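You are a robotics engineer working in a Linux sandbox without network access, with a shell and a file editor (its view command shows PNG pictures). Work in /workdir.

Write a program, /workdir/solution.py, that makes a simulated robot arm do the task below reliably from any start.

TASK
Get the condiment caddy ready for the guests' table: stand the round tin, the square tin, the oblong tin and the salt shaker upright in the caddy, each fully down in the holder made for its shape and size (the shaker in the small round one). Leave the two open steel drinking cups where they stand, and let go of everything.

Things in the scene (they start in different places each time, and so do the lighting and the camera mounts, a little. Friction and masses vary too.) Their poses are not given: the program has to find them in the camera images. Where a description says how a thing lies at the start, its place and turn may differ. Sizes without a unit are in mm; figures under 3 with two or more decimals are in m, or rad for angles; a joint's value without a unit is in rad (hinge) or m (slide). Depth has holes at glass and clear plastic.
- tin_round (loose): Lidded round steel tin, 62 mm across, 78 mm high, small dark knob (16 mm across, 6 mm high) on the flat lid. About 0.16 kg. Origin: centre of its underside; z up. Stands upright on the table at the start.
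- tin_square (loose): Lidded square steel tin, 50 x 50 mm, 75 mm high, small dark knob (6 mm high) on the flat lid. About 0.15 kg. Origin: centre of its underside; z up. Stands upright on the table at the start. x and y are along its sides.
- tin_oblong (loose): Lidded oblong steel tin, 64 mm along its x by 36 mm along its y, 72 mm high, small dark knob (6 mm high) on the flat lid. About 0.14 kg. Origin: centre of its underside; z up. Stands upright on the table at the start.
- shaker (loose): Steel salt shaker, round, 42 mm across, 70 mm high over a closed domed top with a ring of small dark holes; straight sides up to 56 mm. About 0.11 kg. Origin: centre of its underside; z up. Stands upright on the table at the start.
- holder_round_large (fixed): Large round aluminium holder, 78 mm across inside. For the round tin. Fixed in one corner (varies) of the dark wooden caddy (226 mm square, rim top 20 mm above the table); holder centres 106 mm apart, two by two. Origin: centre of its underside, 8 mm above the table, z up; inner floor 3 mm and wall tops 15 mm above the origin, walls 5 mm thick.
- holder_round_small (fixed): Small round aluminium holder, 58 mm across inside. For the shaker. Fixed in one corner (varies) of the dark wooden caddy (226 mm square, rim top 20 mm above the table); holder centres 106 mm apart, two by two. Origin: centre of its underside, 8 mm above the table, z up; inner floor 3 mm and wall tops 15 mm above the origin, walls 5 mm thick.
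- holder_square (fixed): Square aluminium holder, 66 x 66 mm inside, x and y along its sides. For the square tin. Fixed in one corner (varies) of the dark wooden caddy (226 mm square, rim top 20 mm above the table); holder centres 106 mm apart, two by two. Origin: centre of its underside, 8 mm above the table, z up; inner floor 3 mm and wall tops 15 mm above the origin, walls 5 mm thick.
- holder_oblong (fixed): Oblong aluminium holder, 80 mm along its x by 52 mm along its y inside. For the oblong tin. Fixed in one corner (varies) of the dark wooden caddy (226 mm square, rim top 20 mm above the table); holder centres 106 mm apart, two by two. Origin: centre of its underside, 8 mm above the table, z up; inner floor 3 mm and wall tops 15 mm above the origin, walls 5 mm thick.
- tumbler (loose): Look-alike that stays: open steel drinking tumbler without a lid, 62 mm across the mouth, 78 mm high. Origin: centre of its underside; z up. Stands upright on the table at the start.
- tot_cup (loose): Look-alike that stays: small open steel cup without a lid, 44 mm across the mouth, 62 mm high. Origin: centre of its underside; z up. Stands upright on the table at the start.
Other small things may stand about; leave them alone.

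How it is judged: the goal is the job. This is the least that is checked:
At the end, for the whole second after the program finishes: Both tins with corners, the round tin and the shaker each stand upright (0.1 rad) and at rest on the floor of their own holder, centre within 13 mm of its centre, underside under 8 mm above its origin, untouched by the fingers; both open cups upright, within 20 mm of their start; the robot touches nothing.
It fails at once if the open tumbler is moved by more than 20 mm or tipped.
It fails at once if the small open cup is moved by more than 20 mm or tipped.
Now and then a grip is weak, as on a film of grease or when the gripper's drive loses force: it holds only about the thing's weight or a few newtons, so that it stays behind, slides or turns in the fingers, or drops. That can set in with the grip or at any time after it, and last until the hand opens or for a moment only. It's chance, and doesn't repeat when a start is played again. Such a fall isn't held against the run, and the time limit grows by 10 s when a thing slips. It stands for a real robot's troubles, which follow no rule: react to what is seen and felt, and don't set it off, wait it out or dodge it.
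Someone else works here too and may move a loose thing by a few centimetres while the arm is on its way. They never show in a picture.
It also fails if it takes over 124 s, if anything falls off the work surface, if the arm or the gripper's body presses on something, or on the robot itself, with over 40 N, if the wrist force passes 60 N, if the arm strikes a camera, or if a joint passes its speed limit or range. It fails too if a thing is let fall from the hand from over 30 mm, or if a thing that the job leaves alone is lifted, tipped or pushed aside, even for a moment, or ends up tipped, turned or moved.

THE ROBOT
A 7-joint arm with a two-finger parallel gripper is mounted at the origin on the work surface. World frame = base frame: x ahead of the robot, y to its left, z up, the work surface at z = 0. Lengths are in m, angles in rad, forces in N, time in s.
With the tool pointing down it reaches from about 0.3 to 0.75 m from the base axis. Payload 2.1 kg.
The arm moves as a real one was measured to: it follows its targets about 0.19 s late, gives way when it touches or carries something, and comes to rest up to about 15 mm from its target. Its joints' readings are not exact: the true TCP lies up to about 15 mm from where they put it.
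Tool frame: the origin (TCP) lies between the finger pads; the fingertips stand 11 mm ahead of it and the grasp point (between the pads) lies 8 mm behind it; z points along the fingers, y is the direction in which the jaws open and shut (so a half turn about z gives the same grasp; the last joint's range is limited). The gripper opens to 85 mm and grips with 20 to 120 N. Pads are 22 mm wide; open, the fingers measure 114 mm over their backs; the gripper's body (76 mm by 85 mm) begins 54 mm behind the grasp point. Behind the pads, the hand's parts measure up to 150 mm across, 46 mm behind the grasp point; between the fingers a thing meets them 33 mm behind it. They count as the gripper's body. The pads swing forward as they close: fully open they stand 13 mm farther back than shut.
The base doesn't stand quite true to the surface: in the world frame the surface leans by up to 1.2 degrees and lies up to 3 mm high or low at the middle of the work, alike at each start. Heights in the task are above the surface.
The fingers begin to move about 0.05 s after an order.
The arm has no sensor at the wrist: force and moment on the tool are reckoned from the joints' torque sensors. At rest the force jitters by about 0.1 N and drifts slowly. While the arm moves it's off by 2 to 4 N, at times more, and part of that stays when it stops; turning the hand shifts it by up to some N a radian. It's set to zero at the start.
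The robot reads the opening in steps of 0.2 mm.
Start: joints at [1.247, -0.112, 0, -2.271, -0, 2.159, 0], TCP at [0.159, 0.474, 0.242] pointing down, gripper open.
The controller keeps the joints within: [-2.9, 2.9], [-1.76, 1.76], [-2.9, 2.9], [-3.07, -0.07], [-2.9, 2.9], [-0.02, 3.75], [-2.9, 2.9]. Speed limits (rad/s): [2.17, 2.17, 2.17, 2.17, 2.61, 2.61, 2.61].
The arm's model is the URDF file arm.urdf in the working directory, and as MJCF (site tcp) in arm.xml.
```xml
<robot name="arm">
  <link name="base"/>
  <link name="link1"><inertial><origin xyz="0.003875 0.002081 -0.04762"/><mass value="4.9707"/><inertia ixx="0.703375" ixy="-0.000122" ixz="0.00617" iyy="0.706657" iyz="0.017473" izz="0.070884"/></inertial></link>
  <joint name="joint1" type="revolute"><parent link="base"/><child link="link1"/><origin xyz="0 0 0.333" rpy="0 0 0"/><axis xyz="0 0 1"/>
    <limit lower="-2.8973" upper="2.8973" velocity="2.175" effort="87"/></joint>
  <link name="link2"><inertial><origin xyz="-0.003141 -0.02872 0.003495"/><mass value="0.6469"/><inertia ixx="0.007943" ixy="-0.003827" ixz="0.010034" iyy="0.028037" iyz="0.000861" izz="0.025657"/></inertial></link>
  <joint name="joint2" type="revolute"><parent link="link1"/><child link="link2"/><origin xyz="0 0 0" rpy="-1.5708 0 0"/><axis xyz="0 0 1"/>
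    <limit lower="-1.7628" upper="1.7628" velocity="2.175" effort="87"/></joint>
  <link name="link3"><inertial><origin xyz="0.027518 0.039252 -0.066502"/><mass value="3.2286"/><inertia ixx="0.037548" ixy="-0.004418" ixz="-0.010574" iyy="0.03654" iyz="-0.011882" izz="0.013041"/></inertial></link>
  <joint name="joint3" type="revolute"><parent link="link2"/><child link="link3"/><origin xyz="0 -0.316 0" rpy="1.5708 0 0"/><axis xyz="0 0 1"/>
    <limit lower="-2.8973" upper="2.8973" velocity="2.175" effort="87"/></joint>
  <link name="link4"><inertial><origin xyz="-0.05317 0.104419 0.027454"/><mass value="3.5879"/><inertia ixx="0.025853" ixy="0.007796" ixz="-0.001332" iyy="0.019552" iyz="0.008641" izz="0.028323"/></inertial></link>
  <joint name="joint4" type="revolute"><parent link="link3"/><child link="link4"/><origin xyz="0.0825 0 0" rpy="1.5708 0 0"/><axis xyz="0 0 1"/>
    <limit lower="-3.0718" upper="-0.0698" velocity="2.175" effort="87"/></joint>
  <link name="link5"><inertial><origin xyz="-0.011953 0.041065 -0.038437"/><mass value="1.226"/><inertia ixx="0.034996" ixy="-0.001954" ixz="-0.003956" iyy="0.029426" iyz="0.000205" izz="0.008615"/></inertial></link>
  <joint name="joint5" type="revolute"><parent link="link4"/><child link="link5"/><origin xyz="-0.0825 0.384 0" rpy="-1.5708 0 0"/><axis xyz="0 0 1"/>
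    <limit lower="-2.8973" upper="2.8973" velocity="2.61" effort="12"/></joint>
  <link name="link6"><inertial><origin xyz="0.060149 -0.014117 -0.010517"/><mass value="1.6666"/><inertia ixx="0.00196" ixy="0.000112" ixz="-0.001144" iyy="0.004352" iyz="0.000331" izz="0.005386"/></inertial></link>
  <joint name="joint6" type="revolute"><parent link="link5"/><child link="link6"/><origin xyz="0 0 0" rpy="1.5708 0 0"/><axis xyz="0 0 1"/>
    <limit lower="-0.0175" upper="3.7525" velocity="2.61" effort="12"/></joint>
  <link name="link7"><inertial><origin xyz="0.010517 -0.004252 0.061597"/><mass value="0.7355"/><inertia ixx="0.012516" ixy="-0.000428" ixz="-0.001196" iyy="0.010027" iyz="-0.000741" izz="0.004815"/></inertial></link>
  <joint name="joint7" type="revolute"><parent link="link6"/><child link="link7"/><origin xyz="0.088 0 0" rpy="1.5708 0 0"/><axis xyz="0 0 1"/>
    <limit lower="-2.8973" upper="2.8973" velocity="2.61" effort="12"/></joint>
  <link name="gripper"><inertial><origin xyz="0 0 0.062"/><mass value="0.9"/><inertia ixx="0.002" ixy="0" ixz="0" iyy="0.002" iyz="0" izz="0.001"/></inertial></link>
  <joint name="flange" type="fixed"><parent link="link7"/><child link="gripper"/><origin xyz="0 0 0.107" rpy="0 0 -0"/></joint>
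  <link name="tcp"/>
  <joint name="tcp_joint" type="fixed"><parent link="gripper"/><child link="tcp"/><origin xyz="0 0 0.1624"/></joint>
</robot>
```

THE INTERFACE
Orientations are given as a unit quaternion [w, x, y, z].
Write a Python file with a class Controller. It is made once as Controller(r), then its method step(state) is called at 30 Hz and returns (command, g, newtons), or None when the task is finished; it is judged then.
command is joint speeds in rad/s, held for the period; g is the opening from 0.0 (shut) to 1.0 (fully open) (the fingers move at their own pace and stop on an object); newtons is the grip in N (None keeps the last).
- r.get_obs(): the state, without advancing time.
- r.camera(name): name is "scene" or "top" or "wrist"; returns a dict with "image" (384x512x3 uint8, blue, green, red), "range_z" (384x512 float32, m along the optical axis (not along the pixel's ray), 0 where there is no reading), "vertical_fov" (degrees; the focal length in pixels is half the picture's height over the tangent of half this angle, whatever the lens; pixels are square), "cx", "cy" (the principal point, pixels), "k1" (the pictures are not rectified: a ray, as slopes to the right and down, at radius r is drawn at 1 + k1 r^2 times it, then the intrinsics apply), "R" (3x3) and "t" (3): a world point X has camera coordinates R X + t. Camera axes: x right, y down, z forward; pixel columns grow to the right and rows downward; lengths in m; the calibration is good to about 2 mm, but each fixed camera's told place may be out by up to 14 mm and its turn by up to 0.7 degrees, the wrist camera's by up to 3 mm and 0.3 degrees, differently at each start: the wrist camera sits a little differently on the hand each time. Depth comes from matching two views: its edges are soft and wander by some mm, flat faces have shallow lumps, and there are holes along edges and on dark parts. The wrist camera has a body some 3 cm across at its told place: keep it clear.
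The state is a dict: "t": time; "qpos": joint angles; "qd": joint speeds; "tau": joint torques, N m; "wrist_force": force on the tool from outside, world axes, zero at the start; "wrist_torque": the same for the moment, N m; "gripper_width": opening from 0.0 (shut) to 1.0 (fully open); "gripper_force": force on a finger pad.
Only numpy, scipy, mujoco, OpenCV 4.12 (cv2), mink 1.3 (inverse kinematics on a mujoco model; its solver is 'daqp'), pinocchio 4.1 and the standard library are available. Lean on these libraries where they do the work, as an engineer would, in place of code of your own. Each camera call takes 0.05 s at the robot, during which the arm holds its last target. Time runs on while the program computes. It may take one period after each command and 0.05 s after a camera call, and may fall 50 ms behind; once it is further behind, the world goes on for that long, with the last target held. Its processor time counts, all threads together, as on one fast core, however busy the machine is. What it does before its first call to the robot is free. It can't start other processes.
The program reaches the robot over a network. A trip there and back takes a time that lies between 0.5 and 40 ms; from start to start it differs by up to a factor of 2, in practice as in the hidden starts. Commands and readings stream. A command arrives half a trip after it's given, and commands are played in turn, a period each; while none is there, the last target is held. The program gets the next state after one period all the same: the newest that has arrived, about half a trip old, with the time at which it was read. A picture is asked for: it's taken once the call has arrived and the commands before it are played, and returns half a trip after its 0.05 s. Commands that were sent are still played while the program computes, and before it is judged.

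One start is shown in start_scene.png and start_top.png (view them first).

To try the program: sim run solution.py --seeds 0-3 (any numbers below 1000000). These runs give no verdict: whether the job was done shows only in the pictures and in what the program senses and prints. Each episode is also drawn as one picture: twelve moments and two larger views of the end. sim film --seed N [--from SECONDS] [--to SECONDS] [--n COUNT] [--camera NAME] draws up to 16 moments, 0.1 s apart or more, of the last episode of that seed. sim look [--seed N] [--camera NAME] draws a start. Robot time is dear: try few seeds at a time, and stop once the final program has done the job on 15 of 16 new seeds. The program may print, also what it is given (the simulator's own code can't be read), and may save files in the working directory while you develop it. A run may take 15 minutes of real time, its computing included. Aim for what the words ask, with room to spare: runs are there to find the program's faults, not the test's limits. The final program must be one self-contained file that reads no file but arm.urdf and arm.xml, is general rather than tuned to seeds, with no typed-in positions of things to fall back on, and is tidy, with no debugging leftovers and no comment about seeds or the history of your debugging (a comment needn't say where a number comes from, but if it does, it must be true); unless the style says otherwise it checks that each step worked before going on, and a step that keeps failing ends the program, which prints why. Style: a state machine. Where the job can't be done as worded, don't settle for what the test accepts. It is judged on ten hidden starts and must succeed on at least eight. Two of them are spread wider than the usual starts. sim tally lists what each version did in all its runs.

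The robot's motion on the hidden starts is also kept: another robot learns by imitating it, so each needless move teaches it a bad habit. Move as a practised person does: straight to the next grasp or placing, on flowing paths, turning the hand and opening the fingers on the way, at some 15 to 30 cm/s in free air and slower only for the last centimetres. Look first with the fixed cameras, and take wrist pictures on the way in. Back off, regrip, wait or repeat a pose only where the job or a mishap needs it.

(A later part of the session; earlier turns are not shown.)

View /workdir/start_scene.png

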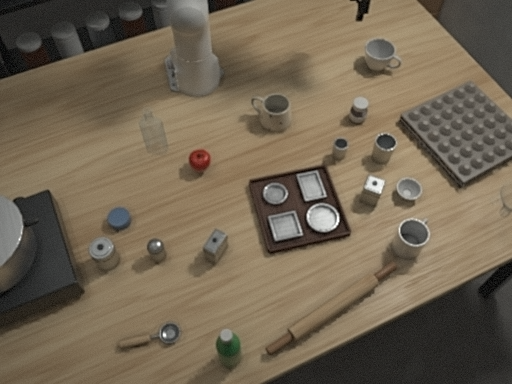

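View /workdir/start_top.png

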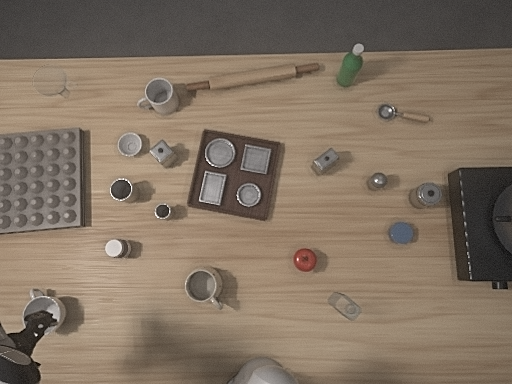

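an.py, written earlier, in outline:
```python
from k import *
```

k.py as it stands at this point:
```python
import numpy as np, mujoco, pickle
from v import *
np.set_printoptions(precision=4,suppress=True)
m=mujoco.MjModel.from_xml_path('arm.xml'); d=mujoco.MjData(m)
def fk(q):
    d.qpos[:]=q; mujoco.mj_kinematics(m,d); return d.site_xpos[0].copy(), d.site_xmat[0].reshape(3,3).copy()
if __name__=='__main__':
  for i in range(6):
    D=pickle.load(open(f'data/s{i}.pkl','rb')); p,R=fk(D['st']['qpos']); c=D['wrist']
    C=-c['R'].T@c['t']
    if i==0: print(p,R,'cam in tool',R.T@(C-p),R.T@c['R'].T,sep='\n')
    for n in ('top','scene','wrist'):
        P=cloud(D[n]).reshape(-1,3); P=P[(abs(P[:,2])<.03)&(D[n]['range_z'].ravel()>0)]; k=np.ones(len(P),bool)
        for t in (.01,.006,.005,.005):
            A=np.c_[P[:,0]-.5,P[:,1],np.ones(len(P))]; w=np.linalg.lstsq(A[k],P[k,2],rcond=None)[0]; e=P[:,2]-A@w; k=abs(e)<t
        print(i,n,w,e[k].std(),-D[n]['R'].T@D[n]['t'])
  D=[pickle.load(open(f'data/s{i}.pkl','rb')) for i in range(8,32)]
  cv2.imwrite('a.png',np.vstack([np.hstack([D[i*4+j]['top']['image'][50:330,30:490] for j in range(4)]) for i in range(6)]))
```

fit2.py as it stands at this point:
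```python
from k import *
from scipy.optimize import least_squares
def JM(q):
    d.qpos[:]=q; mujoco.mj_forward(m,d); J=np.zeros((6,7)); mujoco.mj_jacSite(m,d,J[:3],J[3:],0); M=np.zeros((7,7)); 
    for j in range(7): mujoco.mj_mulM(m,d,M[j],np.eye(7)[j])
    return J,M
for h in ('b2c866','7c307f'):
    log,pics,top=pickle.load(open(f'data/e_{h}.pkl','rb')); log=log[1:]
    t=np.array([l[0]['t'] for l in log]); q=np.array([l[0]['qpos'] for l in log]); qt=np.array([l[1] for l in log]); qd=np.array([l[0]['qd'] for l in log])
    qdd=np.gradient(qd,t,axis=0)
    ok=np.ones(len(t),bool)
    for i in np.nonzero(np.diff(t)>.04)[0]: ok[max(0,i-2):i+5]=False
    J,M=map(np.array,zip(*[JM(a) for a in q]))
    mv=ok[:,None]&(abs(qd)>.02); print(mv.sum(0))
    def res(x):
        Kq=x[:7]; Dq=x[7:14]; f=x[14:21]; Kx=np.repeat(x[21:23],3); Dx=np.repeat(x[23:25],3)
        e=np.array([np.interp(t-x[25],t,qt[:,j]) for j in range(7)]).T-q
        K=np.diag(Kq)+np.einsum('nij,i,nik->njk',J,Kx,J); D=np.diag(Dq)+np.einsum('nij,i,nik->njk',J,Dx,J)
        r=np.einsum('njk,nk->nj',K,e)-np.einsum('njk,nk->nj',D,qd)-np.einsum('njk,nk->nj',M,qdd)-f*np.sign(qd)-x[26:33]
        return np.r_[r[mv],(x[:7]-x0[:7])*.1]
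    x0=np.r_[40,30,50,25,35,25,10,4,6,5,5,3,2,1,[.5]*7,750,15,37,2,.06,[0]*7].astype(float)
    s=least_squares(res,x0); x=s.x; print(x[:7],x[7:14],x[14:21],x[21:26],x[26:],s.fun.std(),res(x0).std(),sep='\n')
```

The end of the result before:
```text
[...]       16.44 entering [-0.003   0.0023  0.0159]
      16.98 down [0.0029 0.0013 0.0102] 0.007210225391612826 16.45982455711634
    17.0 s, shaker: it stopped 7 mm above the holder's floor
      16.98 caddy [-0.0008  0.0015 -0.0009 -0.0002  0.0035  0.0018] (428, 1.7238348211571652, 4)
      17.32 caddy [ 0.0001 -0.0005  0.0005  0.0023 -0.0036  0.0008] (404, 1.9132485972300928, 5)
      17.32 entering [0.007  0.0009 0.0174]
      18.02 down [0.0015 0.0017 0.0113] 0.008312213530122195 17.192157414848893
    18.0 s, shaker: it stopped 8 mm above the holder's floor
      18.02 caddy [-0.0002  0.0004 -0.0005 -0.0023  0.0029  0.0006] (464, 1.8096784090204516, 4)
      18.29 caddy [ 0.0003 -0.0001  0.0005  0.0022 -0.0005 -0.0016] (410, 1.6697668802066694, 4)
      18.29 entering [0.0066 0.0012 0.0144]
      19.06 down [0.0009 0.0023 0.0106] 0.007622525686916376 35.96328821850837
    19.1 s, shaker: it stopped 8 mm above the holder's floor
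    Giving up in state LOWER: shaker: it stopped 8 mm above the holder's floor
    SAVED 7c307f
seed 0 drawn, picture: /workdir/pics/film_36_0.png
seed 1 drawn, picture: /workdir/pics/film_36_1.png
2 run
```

```bash
cd /workdir; cat > tr.py <<'E'
from an import *
import sys
log,pics=pickle.load(open(f'data/run{sys.argv[1]}.pkl','rb')); a,b=map(float,sys.argv[2:4]); log=[l for l in log[:-1] if a<=l['t']<=b]
G=lambda k:np.array([l[k] for l in log]); t=G('t'); q=G('qpos'); p=np.array([fk(x)[0] for x in q]); pe=np.array([fk(x)[0] for x in G('exp')]); ref=G('ref')
sp=np.linalg.norm(np.gradient(p,t,axis=0),axis=1)
cv2.imwrite('a.png',plot([('z,ref',t,np.c_[p[:,2],ref[:,2],pe[:,2]]),('speed',t,np.c_[sp,np.linalg.norm(np.gradient(ref[:,:3],axis=0)*30,axis=1)]),('q-exp',t,q-G('exp')),('p-pexp',t,p-pe),('cmd',t,[l['cmd'][0] for l in log]),('F',t,G('wrist_force')),('grip',t,np.c_[G('gripper_width')*85,G('gripper_force')]),('cpu',t,G('cpu'))],H=180))
E
python tr.py 0 0 16
```

View /workdir/a.png

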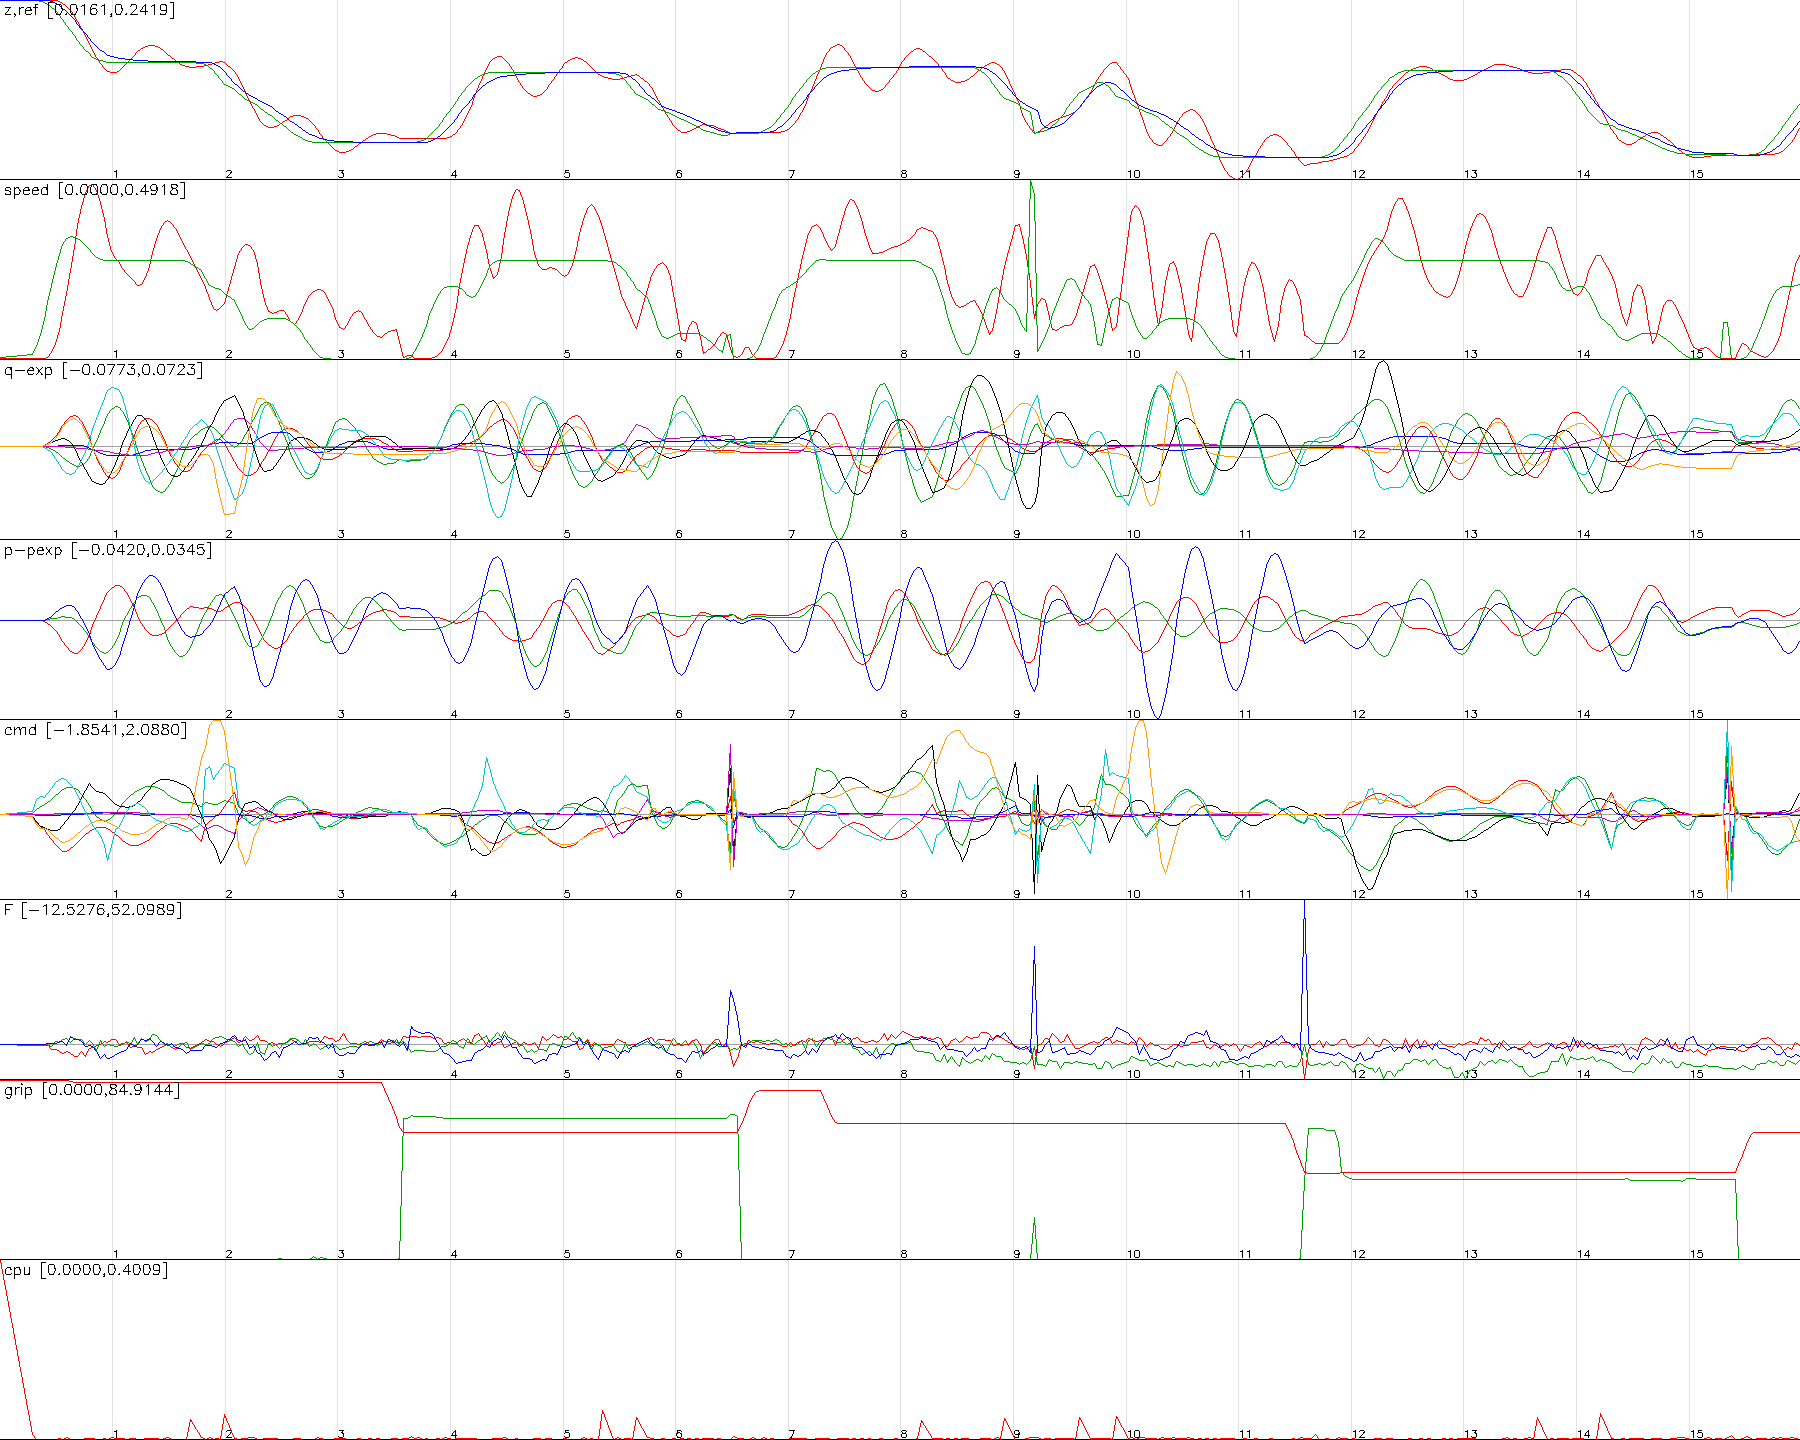

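```bash
cd /workdir; cat > fit3.py <<'E'
from k import *
from scipy.optimize import least_squares
from scipy.signal import lfilter
def JM(q,qd):
    d.qpos[:]=q; d.qvel[:]=qd; m.opt.gravity[:]=0; mujoco.mj_forward(m,d); J=np.zeros((6,7)); mujoco.mj_jacSite(m,d,J[:3],J[3:],0); M=np.zeros((7,7)); 
    for j in range(7): mujoco.mj_mulM(m,d,M[j],np.eye(7)[j])
    return J,M,d.qfrc_bias.copy()
if __name__=='__main__':
  DS=[]
  for n in ('run0','run1','e_7c307f'):
    log=pickle.load(open(f'data/{n}.pkl','rb'))[0]
    if n[0]=='e': log=[dict(a,tgt=b,gripper_force=0) for a,b in log]
    G=lambda k:np.array([l[k] for l in log]); t,q,qd,qt=G('t'),G('qpos'),G('qd'),G('tgt')
    tt=np.arange(0,t[-1],1/300); kt=np.c_[t[1:]-1/30+1e-5,t[1:]].ravel(); kq=np.stack([np.r_[qt[:1],qt[:-2]],qt[:-1]],1).reshape(-1,7)
    U=np.array([np.interp(tt,kt,kq[:,j]) for j in range(7)]).T
    qdd=np.gradient(qd,t,axis=0); ok=(G('gripper_force')<1)&(np.convolve(abs(G('wrist_force')).max(1)>9,np.ones(9),'same')==0)&(np.gradient(t)<.04)
    J,M,C=map(np.array,zip(*[JM(a,b) for a,b in zip(q,qd)]))
    DS.append((t,q,qd,qdd,tt,U,J,M,C,ok[:,None]&(abs(qd)>.015)))
  for off in (0,.16):
    def res(x):
        R=[]
        for t,q,qd,qdd,tt,U,J,M,C,mv in DS:
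            J=J.copy()
            if off: J[:,:3]+=np.cross(J[:,3:].transpose(0,2,1),[0,0,off]).transpose(0,2,1)
            Kq=x[:7]; Dq=x[7:14]; f=x[14:21]; Kx=np.repeat(x[21:23],3); Dx=np.repeat(x[23:25],3)
            a=np.exp(-1/300/abs(x[33])); V=lfilter([1-a],[1,-a],U-U[0],axis=0)+U[0]
            e=np.array([np.interp(t-x[25],tt,V[:,j]) for j in range(7)]).T-q
            K=np.diag(Kq)+np.einsum('nij,i,nik->njk',J,Kx,J); D=np.diag(Dq)+np.einsum('nij,i,nik->njk',J,Dx,J)
            r=np.einsum('njk,nk->nj',K,e)-np.einsum('njk,nk->nj',D,qd)-np.einsum('njk,nk->nj',M,qdd)-C-f*np.sign(qd)-x[26:33]
            R.append((r/np.sqrt(np.einsum('njj->nj',K))*10)[mv])
        return np.r_[np.concatenate(R),(x-x0)/(abs(x0)+.3)*.5]
    x0=np.r_[40,30,50,25,35,25,10,4,6,5,5,3,2,1,[.5]*7,750,15,37,2,.03,[0]*7,.03].astype(float)
    s=least_squares(res,x0); x=s.x; print(off,x[:7],x[7:14],x[14:21],x[21:26],x[26:],s.fun.std(),res(x0).std(),sep='\n'); np.save(f'plant{off}.npy',x)
E
python fit3.py
```

```text
0
[65.6979 47.3881 42.3059 13.6879 59.1041 42.0764 12.1349]
[8.1328 9.5372 4.4767 4.4326 4.9887 4.681  1.4999]
[0.8072 0.9544 0.7092 0.5274 1.4884 1.112  0.5523]
[337.9975  22.9076  26.6764   2.8957   0.0725]
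[ 0.467  -1.1028  0.2105  0.5989 -0.0629  0.0995 -0.0593  0.0174]
0.27942421254363353
3.05915862820636
0.16
[37.8101 30.6931 45.7322 24.7505 17.6024 24.2299  9.588 ]
[5.1627 7.4895 6.9516 5.9042 2.2714 2.465  1.2148]
[0.6936 1.1026 0.5791 0.8278 0.471  0.5527 0.3734]
[409.7189  14.0352  36.7208   1.8124   0.0733]
[ 0.4221 -1.0112  0.147   0.5395 -0.019   0.0798 -0.0338  0.0137]
0.16554719514427496
2.9514184897173137
```

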